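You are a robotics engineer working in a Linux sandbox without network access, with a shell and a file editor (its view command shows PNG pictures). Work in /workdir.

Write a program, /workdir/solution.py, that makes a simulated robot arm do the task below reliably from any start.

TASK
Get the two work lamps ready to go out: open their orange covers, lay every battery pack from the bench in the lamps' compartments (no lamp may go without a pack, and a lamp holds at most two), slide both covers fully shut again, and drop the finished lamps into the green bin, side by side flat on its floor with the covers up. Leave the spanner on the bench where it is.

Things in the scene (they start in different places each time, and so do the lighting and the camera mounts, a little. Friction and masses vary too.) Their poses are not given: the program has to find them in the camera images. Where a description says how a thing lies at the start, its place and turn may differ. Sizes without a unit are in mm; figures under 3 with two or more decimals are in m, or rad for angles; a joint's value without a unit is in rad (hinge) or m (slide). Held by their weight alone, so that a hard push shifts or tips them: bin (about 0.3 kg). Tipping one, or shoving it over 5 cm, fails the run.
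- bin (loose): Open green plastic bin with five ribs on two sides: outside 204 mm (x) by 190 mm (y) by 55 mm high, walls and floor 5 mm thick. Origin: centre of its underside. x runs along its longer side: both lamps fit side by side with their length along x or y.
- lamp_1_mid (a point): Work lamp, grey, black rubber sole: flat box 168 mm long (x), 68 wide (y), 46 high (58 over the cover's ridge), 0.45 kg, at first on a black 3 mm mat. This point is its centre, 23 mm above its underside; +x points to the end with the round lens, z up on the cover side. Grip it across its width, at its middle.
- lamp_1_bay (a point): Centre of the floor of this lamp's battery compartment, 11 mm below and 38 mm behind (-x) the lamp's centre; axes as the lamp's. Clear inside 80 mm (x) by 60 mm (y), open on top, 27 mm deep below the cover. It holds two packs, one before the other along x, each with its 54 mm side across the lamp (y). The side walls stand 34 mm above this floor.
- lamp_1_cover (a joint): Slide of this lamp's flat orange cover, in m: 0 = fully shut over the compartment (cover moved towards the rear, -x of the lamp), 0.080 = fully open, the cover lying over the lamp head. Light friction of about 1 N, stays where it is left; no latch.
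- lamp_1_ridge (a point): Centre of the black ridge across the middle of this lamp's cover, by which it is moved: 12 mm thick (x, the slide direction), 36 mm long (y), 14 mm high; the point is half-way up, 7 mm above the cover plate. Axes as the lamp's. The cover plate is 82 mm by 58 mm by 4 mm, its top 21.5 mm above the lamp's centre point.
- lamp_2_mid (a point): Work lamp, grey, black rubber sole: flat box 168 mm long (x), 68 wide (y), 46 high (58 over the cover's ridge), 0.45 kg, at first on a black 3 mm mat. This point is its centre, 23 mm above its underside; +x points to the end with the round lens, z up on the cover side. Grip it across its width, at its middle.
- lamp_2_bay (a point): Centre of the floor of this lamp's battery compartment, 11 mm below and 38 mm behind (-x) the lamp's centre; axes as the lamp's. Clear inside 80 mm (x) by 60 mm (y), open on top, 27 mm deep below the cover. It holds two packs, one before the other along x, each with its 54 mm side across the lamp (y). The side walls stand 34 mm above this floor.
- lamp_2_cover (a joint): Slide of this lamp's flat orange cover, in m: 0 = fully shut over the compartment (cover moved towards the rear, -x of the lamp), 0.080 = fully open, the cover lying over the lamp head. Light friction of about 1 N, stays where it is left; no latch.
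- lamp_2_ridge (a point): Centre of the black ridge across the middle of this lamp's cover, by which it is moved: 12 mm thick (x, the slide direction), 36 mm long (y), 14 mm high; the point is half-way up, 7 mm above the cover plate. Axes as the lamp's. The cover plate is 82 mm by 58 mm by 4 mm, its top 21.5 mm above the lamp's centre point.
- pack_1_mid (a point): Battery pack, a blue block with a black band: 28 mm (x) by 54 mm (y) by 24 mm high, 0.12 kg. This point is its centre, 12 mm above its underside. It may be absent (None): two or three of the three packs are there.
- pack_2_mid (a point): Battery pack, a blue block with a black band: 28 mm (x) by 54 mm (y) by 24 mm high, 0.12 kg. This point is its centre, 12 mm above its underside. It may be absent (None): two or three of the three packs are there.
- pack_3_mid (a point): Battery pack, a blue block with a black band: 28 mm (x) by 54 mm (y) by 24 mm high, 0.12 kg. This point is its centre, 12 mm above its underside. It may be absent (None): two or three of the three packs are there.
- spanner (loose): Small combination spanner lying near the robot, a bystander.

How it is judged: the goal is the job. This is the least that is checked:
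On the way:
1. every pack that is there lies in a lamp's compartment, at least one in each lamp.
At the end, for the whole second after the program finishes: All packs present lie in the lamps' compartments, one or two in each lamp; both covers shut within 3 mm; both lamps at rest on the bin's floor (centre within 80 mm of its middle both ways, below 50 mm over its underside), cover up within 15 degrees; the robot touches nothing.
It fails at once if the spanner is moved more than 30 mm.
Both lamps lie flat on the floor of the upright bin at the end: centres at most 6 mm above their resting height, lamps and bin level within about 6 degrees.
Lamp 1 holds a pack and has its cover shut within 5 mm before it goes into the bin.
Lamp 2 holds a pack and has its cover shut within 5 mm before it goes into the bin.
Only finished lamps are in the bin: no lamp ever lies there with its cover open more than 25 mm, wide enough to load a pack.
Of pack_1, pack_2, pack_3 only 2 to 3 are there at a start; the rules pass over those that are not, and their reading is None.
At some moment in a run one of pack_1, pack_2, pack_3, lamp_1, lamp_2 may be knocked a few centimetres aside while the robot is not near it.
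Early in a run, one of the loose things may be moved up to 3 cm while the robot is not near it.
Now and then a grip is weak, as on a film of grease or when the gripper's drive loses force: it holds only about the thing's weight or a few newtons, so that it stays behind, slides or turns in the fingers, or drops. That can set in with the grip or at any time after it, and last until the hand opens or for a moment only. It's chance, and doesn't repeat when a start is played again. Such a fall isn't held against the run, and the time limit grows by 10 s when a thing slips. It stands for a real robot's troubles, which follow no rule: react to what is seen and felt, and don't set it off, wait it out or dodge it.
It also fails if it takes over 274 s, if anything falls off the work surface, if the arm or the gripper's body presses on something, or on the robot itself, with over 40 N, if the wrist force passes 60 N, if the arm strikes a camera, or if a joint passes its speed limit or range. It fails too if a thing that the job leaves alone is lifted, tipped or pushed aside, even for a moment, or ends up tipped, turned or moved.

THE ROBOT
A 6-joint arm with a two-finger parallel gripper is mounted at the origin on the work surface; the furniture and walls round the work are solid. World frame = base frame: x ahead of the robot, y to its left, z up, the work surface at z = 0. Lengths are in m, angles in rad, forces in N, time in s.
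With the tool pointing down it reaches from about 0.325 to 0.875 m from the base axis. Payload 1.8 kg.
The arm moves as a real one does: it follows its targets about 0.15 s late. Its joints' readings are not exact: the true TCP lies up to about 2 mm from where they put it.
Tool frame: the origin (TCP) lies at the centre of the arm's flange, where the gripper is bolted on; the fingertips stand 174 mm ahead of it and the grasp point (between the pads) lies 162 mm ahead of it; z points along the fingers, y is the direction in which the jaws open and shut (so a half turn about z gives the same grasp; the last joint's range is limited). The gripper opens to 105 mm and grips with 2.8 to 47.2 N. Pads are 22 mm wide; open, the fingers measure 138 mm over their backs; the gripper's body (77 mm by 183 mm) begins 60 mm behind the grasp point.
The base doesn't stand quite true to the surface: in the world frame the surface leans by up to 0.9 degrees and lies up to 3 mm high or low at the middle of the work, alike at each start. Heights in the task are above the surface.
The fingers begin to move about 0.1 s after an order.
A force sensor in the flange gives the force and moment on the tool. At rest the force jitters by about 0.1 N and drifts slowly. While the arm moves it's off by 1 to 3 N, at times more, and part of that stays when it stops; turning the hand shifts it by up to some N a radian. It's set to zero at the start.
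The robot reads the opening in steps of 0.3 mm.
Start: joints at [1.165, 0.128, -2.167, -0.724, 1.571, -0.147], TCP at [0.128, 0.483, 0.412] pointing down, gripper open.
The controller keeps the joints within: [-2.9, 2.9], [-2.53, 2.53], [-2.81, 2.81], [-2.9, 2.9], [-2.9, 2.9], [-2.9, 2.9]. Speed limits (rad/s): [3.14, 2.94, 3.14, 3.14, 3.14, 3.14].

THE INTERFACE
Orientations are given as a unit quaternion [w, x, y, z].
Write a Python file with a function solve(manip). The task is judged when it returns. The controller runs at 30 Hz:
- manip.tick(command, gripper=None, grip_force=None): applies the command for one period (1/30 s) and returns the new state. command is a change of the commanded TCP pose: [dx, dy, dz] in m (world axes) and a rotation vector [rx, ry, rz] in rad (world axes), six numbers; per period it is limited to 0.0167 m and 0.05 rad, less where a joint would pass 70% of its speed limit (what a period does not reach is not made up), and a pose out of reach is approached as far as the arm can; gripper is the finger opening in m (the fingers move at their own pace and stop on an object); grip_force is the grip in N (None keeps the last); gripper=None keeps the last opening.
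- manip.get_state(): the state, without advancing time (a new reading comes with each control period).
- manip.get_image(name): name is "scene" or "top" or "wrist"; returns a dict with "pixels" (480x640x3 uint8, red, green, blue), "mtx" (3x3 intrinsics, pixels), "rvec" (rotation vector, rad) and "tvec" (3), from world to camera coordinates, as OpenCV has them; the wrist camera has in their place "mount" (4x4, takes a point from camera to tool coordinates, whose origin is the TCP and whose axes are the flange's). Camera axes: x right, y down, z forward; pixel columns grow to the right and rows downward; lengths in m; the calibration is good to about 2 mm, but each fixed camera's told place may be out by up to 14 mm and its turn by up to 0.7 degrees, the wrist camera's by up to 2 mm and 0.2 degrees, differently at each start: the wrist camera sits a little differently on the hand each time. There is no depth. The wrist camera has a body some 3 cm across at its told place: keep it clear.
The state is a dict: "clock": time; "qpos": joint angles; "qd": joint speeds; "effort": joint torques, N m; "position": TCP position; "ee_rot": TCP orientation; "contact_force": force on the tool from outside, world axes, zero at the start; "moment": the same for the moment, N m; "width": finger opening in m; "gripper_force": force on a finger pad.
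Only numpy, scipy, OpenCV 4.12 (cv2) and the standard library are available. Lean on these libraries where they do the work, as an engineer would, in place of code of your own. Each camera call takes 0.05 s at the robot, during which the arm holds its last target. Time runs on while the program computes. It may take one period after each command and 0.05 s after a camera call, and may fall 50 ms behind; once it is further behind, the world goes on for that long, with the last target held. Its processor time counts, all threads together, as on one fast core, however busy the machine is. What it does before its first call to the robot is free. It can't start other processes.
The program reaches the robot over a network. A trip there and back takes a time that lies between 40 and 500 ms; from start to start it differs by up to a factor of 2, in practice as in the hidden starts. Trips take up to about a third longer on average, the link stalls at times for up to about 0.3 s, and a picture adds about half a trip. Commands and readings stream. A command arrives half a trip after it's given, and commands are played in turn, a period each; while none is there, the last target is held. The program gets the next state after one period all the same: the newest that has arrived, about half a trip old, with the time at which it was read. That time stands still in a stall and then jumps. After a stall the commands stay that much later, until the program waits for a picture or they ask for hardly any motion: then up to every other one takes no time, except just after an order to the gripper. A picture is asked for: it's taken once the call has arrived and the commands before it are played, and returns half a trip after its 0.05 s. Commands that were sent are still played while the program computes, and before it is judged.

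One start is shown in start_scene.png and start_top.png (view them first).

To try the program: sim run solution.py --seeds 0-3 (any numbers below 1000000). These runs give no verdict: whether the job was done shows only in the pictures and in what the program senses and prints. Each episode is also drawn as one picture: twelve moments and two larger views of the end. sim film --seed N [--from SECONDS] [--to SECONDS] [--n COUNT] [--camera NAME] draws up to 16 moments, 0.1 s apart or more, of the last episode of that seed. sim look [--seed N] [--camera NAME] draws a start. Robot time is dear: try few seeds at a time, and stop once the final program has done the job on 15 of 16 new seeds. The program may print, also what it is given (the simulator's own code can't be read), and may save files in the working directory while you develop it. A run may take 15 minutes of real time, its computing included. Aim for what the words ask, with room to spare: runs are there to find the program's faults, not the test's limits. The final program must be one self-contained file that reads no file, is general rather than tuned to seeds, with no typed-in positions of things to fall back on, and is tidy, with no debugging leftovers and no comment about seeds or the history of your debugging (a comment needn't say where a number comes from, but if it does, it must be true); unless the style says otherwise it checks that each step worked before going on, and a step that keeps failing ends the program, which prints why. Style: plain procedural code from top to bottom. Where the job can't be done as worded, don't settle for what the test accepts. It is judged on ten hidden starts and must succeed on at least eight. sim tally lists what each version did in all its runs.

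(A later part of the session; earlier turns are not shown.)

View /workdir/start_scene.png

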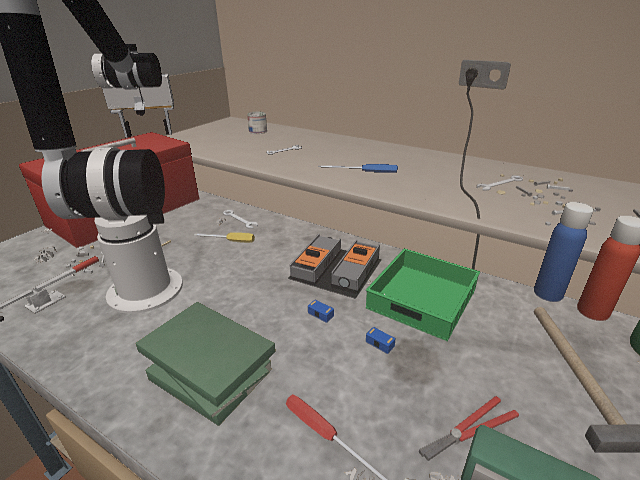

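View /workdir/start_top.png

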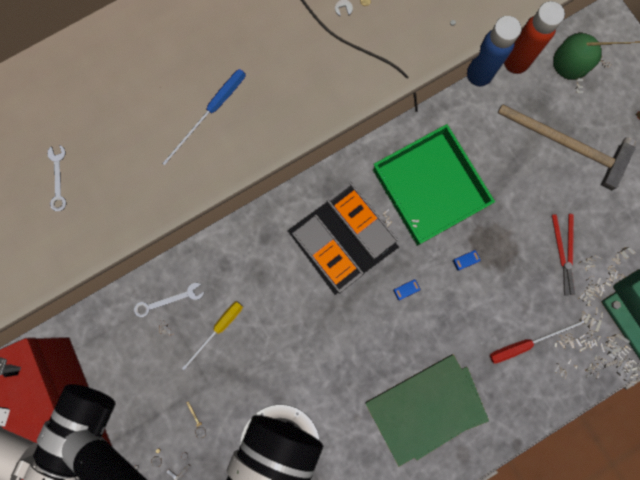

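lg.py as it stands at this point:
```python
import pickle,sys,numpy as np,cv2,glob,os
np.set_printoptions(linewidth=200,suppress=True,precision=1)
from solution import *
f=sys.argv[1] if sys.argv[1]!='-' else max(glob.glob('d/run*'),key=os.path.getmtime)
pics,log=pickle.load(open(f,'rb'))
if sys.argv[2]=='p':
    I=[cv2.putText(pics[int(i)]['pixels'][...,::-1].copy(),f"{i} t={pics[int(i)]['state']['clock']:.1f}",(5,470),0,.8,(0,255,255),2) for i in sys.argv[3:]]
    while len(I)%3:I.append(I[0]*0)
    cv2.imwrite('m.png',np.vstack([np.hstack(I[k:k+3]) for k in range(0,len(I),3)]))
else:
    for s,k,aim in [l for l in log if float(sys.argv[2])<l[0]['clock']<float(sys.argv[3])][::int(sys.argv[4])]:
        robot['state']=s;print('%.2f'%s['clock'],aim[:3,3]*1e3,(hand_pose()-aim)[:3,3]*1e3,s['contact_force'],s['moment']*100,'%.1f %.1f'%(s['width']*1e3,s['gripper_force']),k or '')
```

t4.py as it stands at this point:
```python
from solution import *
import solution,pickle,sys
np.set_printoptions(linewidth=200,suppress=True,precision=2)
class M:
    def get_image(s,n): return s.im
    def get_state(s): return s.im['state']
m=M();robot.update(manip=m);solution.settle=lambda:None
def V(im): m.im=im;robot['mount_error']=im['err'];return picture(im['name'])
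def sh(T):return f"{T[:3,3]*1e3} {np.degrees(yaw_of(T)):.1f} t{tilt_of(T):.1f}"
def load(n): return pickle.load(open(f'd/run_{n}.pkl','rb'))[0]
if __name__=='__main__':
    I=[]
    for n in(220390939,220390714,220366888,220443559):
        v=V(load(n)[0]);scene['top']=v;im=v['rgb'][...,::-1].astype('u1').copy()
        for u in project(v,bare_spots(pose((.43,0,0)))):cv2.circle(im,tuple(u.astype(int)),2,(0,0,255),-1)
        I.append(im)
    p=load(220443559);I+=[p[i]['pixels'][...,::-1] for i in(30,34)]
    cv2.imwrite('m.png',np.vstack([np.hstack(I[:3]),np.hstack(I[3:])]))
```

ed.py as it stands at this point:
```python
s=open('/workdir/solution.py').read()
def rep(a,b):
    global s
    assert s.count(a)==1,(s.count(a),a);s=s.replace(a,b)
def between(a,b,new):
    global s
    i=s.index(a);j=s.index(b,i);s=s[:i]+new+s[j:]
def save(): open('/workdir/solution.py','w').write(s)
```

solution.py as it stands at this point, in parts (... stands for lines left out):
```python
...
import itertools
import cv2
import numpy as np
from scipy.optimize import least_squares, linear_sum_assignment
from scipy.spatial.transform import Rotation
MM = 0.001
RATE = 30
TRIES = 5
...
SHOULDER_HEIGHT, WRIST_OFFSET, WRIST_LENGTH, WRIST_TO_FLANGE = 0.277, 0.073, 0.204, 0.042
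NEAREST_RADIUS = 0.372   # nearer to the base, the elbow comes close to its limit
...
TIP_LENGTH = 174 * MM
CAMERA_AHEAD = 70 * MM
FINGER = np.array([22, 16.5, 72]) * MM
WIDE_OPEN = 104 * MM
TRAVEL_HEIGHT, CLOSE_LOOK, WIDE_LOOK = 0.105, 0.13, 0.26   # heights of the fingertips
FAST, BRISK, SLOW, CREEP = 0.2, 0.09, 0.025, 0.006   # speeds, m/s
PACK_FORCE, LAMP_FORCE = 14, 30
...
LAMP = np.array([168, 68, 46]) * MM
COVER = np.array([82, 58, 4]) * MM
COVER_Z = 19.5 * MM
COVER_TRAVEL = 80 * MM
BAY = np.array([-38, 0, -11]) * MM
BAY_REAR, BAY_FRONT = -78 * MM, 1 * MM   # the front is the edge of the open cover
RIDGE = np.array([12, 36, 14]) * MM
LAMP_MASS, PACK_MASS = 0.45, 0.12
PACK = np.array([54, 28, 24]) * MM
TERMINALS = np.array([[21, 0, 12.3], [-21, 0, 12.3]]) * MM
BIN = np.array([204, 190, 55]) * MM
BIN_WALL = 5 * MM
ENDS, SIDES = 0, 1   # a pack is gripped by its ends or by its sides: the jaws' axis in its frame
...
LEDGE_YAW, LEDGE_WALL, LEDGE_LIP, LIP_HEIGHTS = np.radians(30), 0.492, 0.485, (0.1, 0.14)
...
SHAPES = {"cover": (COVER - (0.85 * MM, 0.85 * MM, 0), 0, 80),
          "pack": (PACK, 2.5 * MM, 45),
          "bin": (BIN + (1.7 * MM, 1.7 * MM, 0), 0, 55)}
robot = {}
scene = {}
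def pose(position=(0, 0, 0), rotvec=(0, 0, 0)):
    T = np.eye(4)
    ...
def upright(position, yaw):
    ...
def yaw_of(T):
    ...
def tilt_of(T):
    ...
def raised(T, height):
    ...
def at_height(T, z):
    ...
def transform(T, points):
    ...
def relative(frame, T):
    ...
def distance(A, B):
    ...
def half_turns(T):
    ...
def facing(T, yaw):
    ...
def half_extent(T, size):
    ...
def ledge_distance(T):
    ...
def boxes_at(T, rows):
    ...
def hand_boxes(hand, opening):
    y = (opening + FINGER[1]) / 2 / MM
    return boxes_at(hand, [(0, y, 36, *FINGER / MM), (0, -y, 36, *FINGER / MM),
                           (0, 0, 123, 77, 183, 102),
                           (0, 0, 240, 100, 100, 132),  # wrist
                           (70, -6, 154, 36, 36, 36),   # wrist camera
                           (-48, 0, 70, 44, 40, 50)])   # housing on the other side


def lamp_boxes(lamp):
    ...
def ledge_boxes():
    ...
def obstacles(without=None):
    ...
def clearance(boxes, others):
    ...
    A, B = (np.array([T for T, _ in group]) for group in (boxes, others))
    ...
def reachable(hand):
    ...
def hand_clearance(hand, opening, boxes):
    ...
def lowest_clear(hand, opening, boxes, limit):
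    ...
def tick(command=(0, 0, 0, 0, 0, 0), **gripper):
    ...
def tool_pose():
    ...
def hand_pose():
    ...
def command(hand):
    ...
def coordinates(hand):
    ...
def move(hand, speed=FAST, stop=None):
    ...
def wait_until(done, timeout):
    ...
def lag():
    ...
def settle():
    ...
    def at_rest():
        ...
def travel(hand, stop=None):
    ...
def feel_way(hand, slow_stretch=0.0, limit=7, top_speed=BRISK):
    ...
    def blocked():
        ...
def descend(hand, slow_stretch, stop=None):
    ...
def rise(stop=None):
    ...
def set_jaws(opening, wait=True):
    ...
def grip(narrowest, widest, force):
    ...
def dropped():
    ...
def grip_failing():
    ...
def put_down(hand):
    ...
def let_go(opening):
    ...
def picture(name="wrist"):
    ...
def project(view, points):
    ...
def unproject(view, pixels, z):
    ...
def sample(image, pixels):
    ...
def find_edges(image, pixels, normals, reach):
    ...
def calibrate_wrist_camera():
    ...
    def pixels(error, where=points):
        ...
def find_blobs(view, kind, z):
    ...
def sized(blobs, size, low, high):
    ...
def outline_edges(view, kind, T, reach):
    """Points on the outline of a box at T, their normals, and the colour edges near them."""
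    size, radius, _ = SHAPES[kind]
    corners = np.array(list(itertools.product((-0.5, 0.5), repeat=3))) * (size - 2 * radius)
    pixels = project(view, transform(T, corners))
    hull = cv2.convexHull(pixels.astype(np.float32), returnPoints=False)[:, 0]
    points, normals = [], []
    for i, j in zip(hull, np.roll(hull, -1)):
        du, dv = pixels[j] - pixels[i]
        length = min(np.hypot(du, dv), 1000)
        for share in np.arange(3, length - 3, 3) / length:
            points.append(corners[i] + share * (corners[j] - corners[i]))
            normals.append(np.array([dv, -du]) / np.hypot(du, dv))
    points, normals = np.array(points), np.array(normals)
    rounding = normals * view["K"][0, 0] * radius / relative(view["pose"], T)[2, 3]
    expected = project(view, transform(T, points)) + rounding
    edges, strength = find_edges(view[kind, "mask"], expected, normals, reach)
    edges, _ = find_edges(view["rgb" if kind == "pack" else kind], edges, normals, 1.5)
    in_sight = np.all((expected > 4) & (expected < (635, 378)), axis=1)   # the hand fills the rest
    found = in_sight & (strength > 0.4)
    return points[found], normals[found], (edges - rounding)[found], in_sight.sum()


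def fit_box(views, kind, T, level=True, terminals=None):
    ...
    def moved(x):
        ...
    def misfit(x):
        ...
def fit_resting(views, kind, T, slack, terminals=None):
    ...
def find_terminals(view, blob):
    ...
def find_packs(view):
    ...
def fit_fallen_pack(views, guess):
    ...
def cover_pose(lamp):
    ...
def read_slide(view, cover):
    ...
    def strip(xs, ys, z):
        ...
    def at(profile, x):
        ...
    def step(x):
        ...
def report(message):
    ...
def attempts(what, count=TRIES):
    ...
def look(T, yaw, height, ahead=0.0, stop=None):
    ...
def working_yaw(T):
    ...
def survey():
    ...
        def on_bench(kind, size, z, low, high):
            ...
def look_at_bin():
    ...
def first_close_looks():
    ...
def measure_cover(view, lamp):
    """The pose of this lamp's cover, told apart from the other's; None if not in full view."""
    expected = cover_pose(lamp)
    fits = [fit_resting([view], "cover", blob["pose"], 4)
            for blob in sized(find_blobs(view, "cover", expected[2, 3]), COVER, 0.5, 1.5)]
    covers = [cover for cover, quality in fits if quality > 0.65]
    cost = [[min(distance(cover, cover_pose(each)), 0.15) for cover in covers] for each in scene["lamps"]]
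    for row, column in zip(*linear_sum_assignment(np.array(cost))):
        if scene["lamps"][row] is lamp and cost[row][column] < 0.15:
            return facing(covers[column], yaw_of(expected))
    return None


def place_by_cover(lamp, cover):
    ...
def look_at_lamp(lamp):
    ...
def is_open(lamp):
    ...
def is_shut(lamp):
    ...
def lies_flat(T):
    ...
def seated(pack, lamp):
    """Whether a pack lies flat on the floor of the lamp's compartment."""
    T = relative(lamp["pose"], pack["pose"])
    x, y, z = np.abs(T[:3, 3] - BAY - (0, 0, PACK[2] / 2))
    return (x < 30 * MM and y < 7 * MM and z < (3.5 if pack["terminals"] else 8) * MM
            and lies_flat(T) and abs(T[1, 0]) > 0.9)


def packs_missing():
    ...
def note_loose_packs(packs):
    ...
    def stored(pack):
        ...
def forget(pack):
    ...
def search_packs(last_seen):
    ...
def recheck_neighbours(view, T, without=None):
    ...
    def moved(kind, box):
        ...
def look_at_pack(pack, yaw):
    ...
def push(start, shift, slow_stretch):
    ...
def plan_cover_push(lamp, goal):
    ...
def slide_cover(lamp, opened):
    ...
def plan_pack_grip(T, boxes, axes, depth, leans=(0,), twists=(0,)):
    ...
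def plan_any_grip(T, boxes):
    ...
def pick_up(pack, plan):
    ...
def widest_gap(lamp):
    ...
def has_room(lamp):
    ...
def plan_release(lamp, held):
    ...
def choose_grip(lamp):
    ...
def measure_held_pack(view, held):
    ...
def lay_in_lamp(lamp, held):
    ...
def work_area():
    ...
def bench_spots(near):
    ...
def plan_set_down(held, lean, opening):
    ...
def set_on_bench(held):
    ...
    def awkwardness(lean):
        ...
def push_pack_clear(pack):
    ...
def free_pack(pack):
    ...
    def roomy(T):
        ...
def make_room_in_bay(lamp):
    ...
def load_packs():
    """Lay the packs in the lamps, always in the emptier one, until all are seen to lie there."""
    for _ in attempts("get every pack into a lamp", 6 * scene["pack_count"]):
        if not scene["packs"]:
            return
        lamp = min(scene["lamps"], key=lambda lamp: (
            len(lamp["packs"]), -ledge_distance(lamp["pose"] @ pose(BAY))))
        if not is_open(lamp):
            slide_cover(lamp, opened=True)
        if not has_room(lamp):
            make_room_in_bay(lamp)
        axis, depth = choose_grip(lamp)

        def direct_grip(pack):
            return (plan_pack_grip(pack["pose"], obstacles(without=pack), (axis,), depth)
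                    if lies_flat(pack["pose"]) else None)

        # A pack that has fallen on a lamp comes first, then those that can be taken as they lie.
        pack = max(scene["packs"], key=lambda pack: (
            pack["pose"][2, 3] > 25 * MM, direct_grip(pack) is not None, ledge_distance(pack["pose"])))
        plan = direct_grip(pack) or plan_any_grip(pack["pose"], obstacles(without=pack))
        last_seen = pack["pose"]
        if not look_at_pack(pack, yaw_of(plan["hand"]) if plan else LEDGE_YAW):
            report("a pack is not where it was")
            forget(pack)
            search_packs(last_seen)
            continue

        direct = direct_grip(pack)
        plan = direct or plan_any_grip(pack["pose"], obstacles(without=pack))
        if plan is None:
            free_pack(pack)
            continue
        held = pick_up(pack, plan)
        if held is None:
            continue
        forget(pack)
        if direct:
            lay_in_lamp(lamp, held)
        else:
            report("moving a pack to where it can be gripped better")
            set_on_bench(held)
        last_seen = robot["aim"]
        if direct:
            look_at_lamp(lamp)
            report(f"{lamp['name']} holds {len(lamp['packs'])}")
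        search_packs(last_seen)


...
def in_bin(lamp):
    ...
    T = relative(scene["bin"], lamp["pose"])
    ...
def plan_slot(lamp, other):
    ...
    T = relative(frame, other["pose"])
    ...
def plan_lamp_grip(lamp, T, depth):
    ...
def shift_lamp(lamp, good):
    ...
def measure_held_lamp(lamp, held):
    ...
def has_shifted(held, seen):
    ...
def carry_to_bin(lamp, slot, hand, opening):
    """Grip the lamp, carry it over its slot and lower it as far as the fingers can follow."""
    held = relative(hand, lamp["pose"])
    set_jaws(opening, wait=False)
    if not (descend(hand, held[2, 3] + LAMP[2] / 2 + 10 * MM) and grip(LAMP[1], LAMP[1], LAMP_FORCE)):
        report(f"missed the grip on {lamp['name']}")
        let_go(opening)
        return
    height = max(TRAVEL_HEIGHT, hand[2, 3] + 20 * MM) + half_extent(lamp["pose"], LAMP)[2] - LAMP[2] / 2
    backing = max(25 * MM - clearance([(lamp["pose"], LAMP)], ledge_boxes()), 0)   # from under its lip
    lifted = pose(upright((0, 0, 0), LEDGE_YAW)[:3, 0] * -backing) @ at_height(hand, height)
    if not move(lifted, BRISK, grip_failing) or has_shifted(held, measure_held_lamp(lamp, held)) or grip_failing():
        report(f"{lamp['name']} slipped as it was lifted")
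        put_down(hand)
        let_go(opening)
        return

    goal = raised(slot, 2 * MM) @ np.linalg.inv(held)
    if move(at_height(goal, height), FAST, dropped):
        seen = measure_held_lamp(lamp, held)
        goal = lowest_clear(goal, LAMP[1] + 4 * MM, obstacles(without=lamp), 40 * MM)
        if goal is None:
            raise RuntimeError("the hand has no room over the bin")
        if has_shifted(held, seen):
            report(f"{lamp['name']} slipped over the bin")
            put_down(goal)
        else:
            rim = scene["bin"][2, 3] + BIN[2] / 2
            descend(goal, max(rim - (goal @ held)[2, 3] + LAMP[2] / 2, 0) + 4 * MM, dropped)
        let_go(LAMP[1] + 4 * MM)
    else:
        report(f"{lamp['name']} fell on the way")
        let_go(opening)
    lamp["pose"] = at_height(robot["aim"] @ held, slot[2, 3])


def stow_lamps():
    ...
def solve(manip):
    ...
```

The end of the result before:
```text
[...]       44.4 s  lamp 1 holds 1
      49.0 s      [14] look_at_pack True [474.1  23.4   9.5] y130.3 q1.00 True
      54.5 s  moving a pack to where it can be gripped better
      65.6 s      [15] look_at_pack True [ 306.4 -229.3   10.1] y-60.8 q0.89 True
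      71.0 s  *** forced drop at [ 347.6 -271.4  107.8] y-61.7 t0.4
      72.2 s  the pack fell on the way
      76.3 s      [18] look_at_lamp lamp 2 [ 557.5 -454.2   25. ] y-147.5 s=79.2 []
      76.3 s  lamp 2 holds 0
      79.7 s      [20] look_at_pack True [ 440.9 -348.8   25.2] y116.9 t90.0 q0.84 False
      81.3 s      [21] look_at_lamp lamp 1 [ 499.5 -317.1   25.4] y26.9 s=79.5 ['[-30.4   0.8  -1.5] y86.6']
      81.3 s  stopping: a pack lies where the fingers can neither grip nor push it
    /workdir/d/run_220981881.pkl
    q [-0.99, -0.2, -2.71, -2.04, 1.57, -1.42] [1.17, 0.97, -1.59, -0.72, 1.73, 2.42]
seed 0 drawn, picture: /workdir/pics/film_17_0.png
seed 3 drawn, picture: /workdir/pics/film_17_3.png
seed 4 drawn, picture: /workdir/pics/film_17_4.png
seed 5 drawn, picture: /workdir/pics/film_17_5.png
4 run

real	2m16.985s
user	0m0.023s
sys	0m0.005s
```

```bash
cd /workdir; python3 lg.py d/run_221022600.pkl p 23 24 32 33 34 36; cp m.png m2.png;  python3 lg.py d/run_220981881.pkl p 19 20 21; sim film --seed 4 --from 129.1 --to 130.6 --n 8 --camera scene; cat > t7.py <<'E'
from t4 import *
p=load(221022600)
for i in(23,24):
    v=V(p[i])
    for b in find_blobs(v,'pack',.024):
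        print(i,b['size'],find_terminals(v,b))
    for k in find_packs(v):print(sh(k['pose']),k['quality'],k['terminals'])
E
python3 t7.py
```

View /workdir/m2.png

View /workdir/m.png

```text
picture: /workdir/pics/part_3_4.png
23 [0.06 0.03] [array([[220.37, 223.03],
       [163.26, 224.38]])]
23 [0.06 0.03] [array([[306.64, 123.63],
       [367.89, 123.84]])]
[437.42 -69.19  25.24] -54.7 t0.0 0.6949152542372882 True
[ 554.65 -118.4    23.31] 123.7 t0.0 1.0 True
24 [0.06 0.03] [array([[220.03, 222.56],
       [162.87, 223.84]])]
24 [0.06 0.03] [array([[306.31, 123.  ],
       [367.56, 122.97]])]
[437.88 -68.91  25.25] -55.1 t0.0 0.7288135593220338 True
[ 554.94 -118.59   23.15] 123.7 t0.0 1.0 True
```

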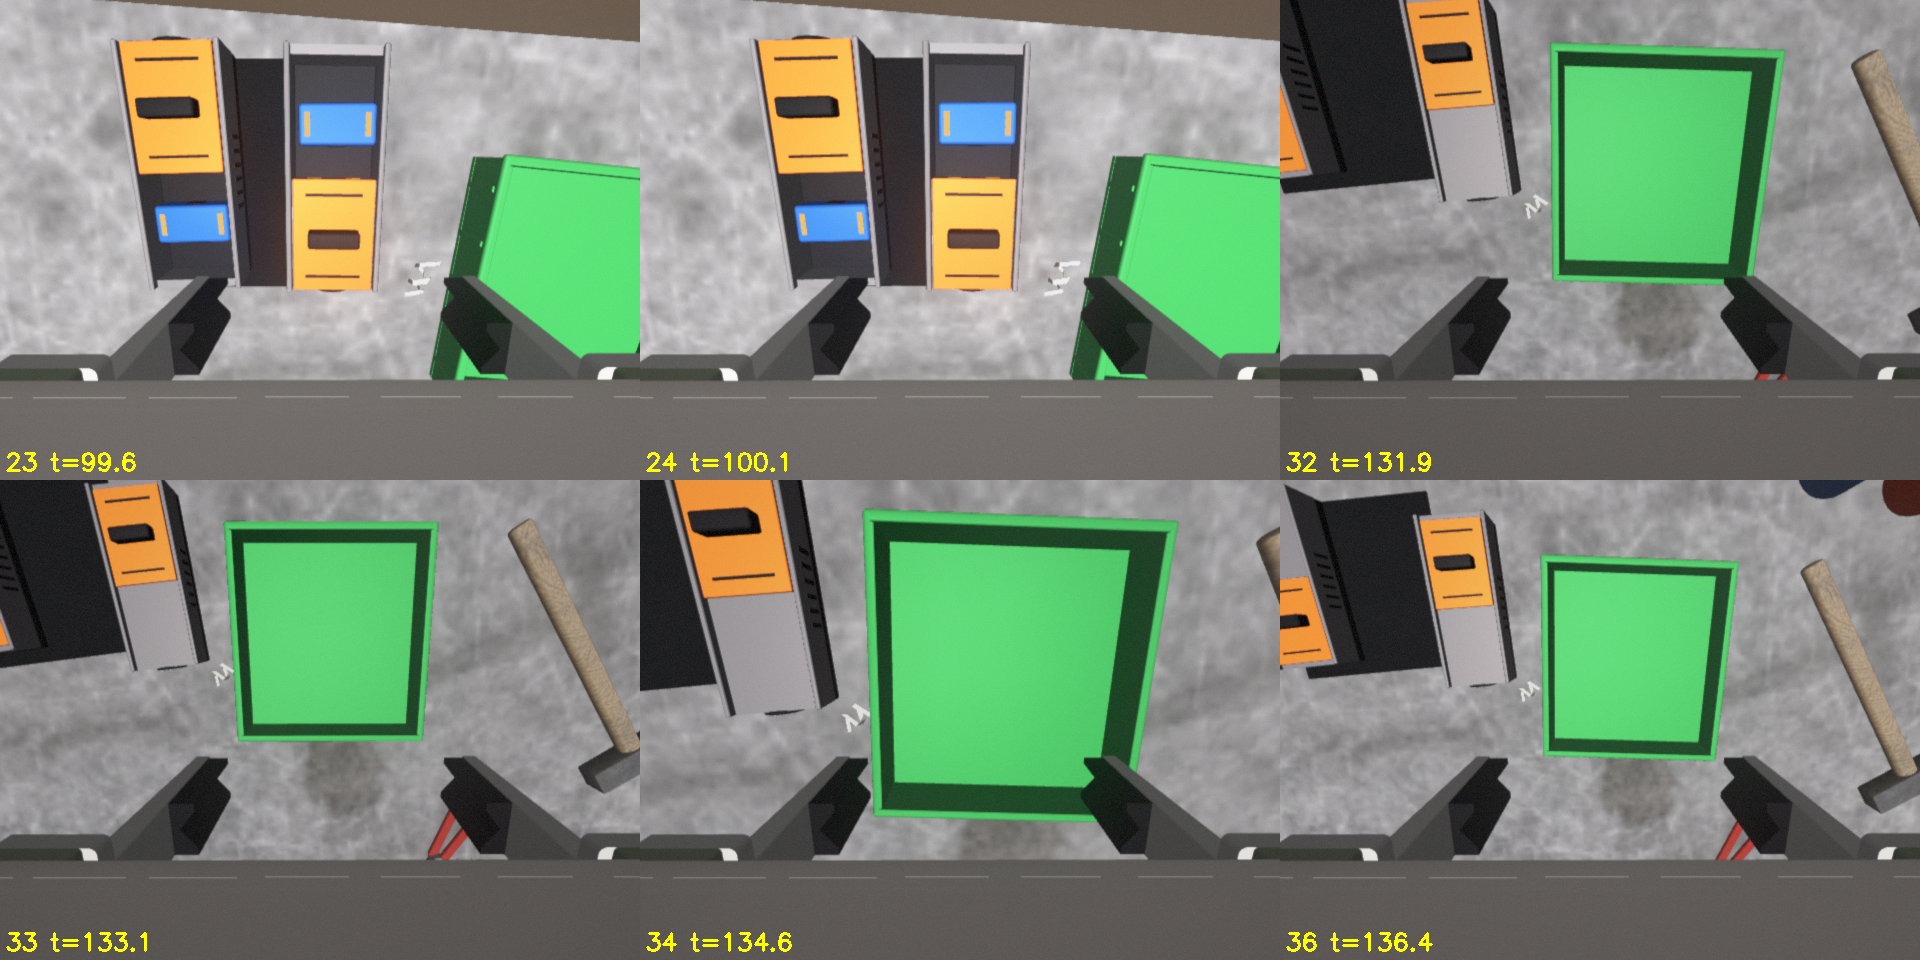

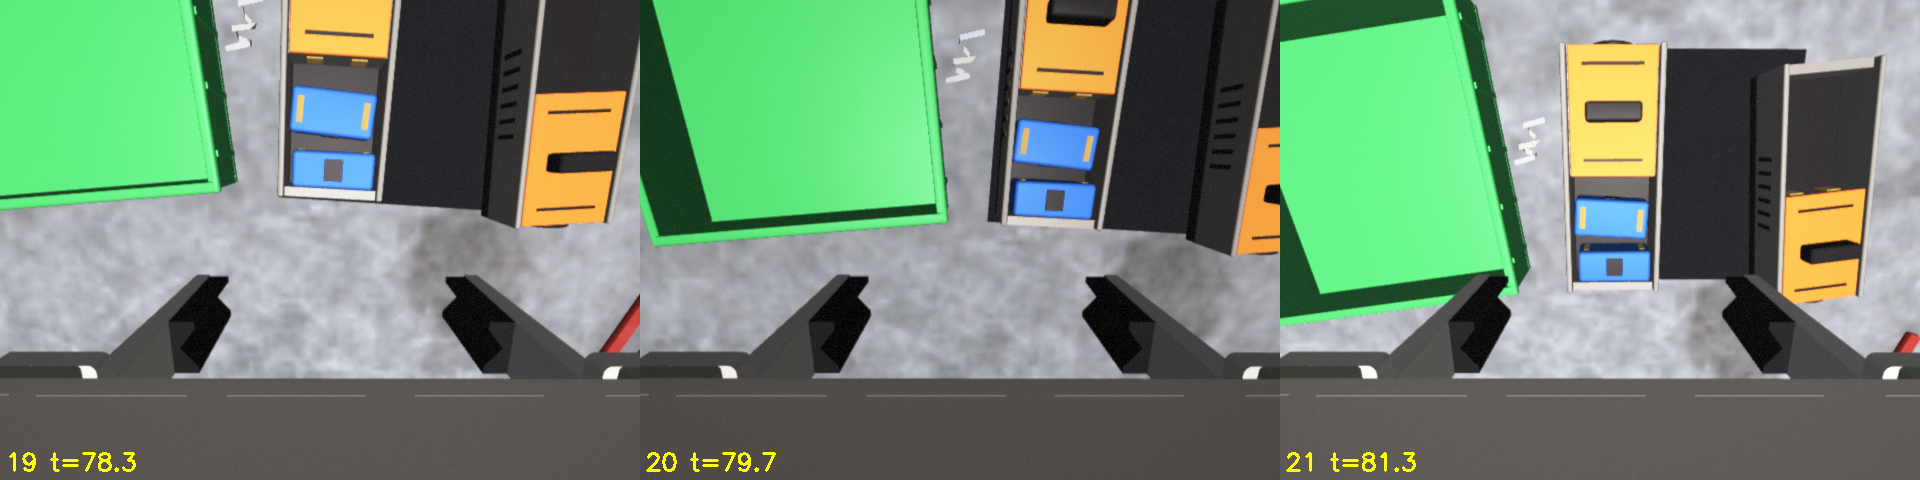

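```bash
cd /workdir; python3 - <<'E'
import sys;sys.path.insert(0,'/workdir')
from ed import *
rep('(-48, 0, 70, 44, 40, 50)','(-45, 0, 90, 44, 44, 52)')
rep('(635, 378)','(635, 368)')
rep('''    x, y, z = np.abs(T[:3, 3] - BAY - (0, 0, PACK[2] / 2))
    return (x < 30 * MM and y < 7 * MM and z < (3.5 if pack["terminals"] else 8) * MM
            and lies_flat(T) and abs(T[1, 0]) > 0.9)''','''    x, y, z = (T[:3, 3] - BAY - (0, 0, PACK[2] / 2)) / MM
    return (abs(x) < 30 and abs(y) < 8 and -15 < z < (3.5 if pack["terminals"] else 6)
            and lies_flat(T) and abs(T[1, 0]) > 0.9)''')
rep('''    covers = [cover for cover, quality in fits if quality > 0.65]
    cost = [[min(distance(cover, cover_pose(each)), 0.15) for cover in covers] for each in scene["lamps"]]''','''    close = view["hand"][2, 3] < (CLOSE_LOOK + WIDE_LOOK) / 2   # a wide look only has to find it
    covers = [cover for cover, quality in fits if quality > (0.65 if close else 0.3)]
    reach = 0.12 if close else 0.25
    cost = [[min(distance(cover, cover_pose(each)), reach) for cover in covers] for each in scene["lamps"]]''')
rep('cost[row][column] < 0.15','cost[row][column] < reach')
rep('''        let_go(LAMP[1] + 4 * MM)
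    else:
        report(f"{lamp['name']} fell on the way")
        let_go(opening)
    lamp["pose"] = at_height(robot["aim"] @ held, slot[2, 3])
''','''    else:
        report(f"{lamp['name']} fell on the way")
    lamp["pose"] = at_height(hand_pose() @ held, slot[2, 3])
    let_go(LAMP[1] + 4 * MM)
''')
rep('''        if not scene["packs"]:
            return
''','''        if not scene["packs"]:
            if not all(lamp["packs"] for lamp in scene["lamps"]):
                raise RuntimeError("both packs ended up in one lamp, where the fingers cannot reach them")
            return
''')
save()
E
cat > brief.sh <<'E'
grep -E "^seed.*(ran|stopped)|peaks|BLOCKED|pkl|Error|Traceback| s  [a-z]" $1 | grep -v -E "is shut|is open|holds [12]" | sed -E "s/ t0\.0//g;s/peaks .*limit\)//" | cut -c1-150
E
time sim run dev.py --seeds 100-107 > o4.txt; sh brief.sh o4.txt
```

```text
seed 100: ran (163.95 s, 1.89 s of it while the program computed)
  : {'wrist_N': 11.14, 'joint_speed': 0.47}
       0.1 s  found the bin, two lamps and 3 packs
      30.0 s  lamp 2 has moved
      85.8 s  moving a pack to where it can be gripped better
     162.3 s  done: both lamps lie in the bin, loaded and shut
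    /workdir/d/run_221203265.pkl
seed 101: ran (104.7 s, 2.04 s of it while the program computed)
  : {'wrist_N': 7.03, 'joint_speed': 0.47}
       0.1 s  found the bin, two lamps and 3 packs
      76.4 s  moving a pack to where it can be gripped better
     103.1 s  stopping: a pack lies where the fingers can neither grip nor push it
    /workdir/d/run_221169543.pkl
seed 102: ran (115.33 s, 1.14 s of it while the program computed)
  : {'wrist_N': 8.41, 'joint_speed': 0.49}
       0.1 s  found the bin, two lamps and 2 packs
      35.9 s  lamp 1 has moved
     113.8 s  done: both lamps lie in the bin, loaded and shut
    /workdir/d/run_221178031.pkl
seed 103: ran (135.15 s, 1.27 s of it while the program computed)
  : {'wrist_N': 8.19, 'joint_speed': 0.45}
       0.1 s  found the bin, two lamps and 2 packs
      35.2 s  the grip on the pack did not hold
      45.8 s  lamp 1 has moved
      89.8 s  moving lamp 2 aside
     133.6 s  done: both lamps lie in the bin, loaded and shut
    /workdir/d/run_221197128.pkl
seed 104: ran (130.86 s, 0.99 s of it while the program computed)
  : {'wrist_N': 8.96, 'joint_speed': 0.48}
       0.1 s  found the bin, two lamps and 2 packs
      52.0 s  moving a pack to where it can be gripped better
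     129.4 s  done: both lamps lie in the bin, loaded and shut
    /workdir/d/run_221248147.pkl
seed 105: ran (129.7 s, 1.01 s of it while the program computed)
  : {'wrist_N': 10.95, 'joint_speed': 0.48}
       0.1 s  found the bin, two lamps and 2 packs
      54.2 s  moving a pack to where it can be gripped better
     128.2 s  done: both lamps lie in the bin, loaded and shut
    /workdir/d/run_221253536.pkl
seed 106: ran (18.27 s, 0.33 s of it while the program computed)
  : {'wrist_N': 2.67, 'joint_speed': 0.36}
       0.1 s  found the bin, two lamps and 3 packs
    Traceback (most recent call last):
    ValueError: matmul: Input operand 1 has a mismatch in its core dimension 0, with gufunc signature (n?,k),(k,m?)->(n?,m?) (size 3 is different from
    /workdir/d/run_221209836.pkl
seed 107: ran (132.98 s, 0.97 s of it while the program computed)
  : {'wrist_N': 7.93, 'joint_speed': 0.48}
       0.2 s  found the bin, two lamps and 2 packs
      52.1 s  moving a pack to where it can be gripped better
     131.5 s  done: both lamps lie in the bin, loaded and shut
    /workdir/d/run_221278021.pkl

real	2m58.907s
user	0m0.024s
sys	0m0.008s
```

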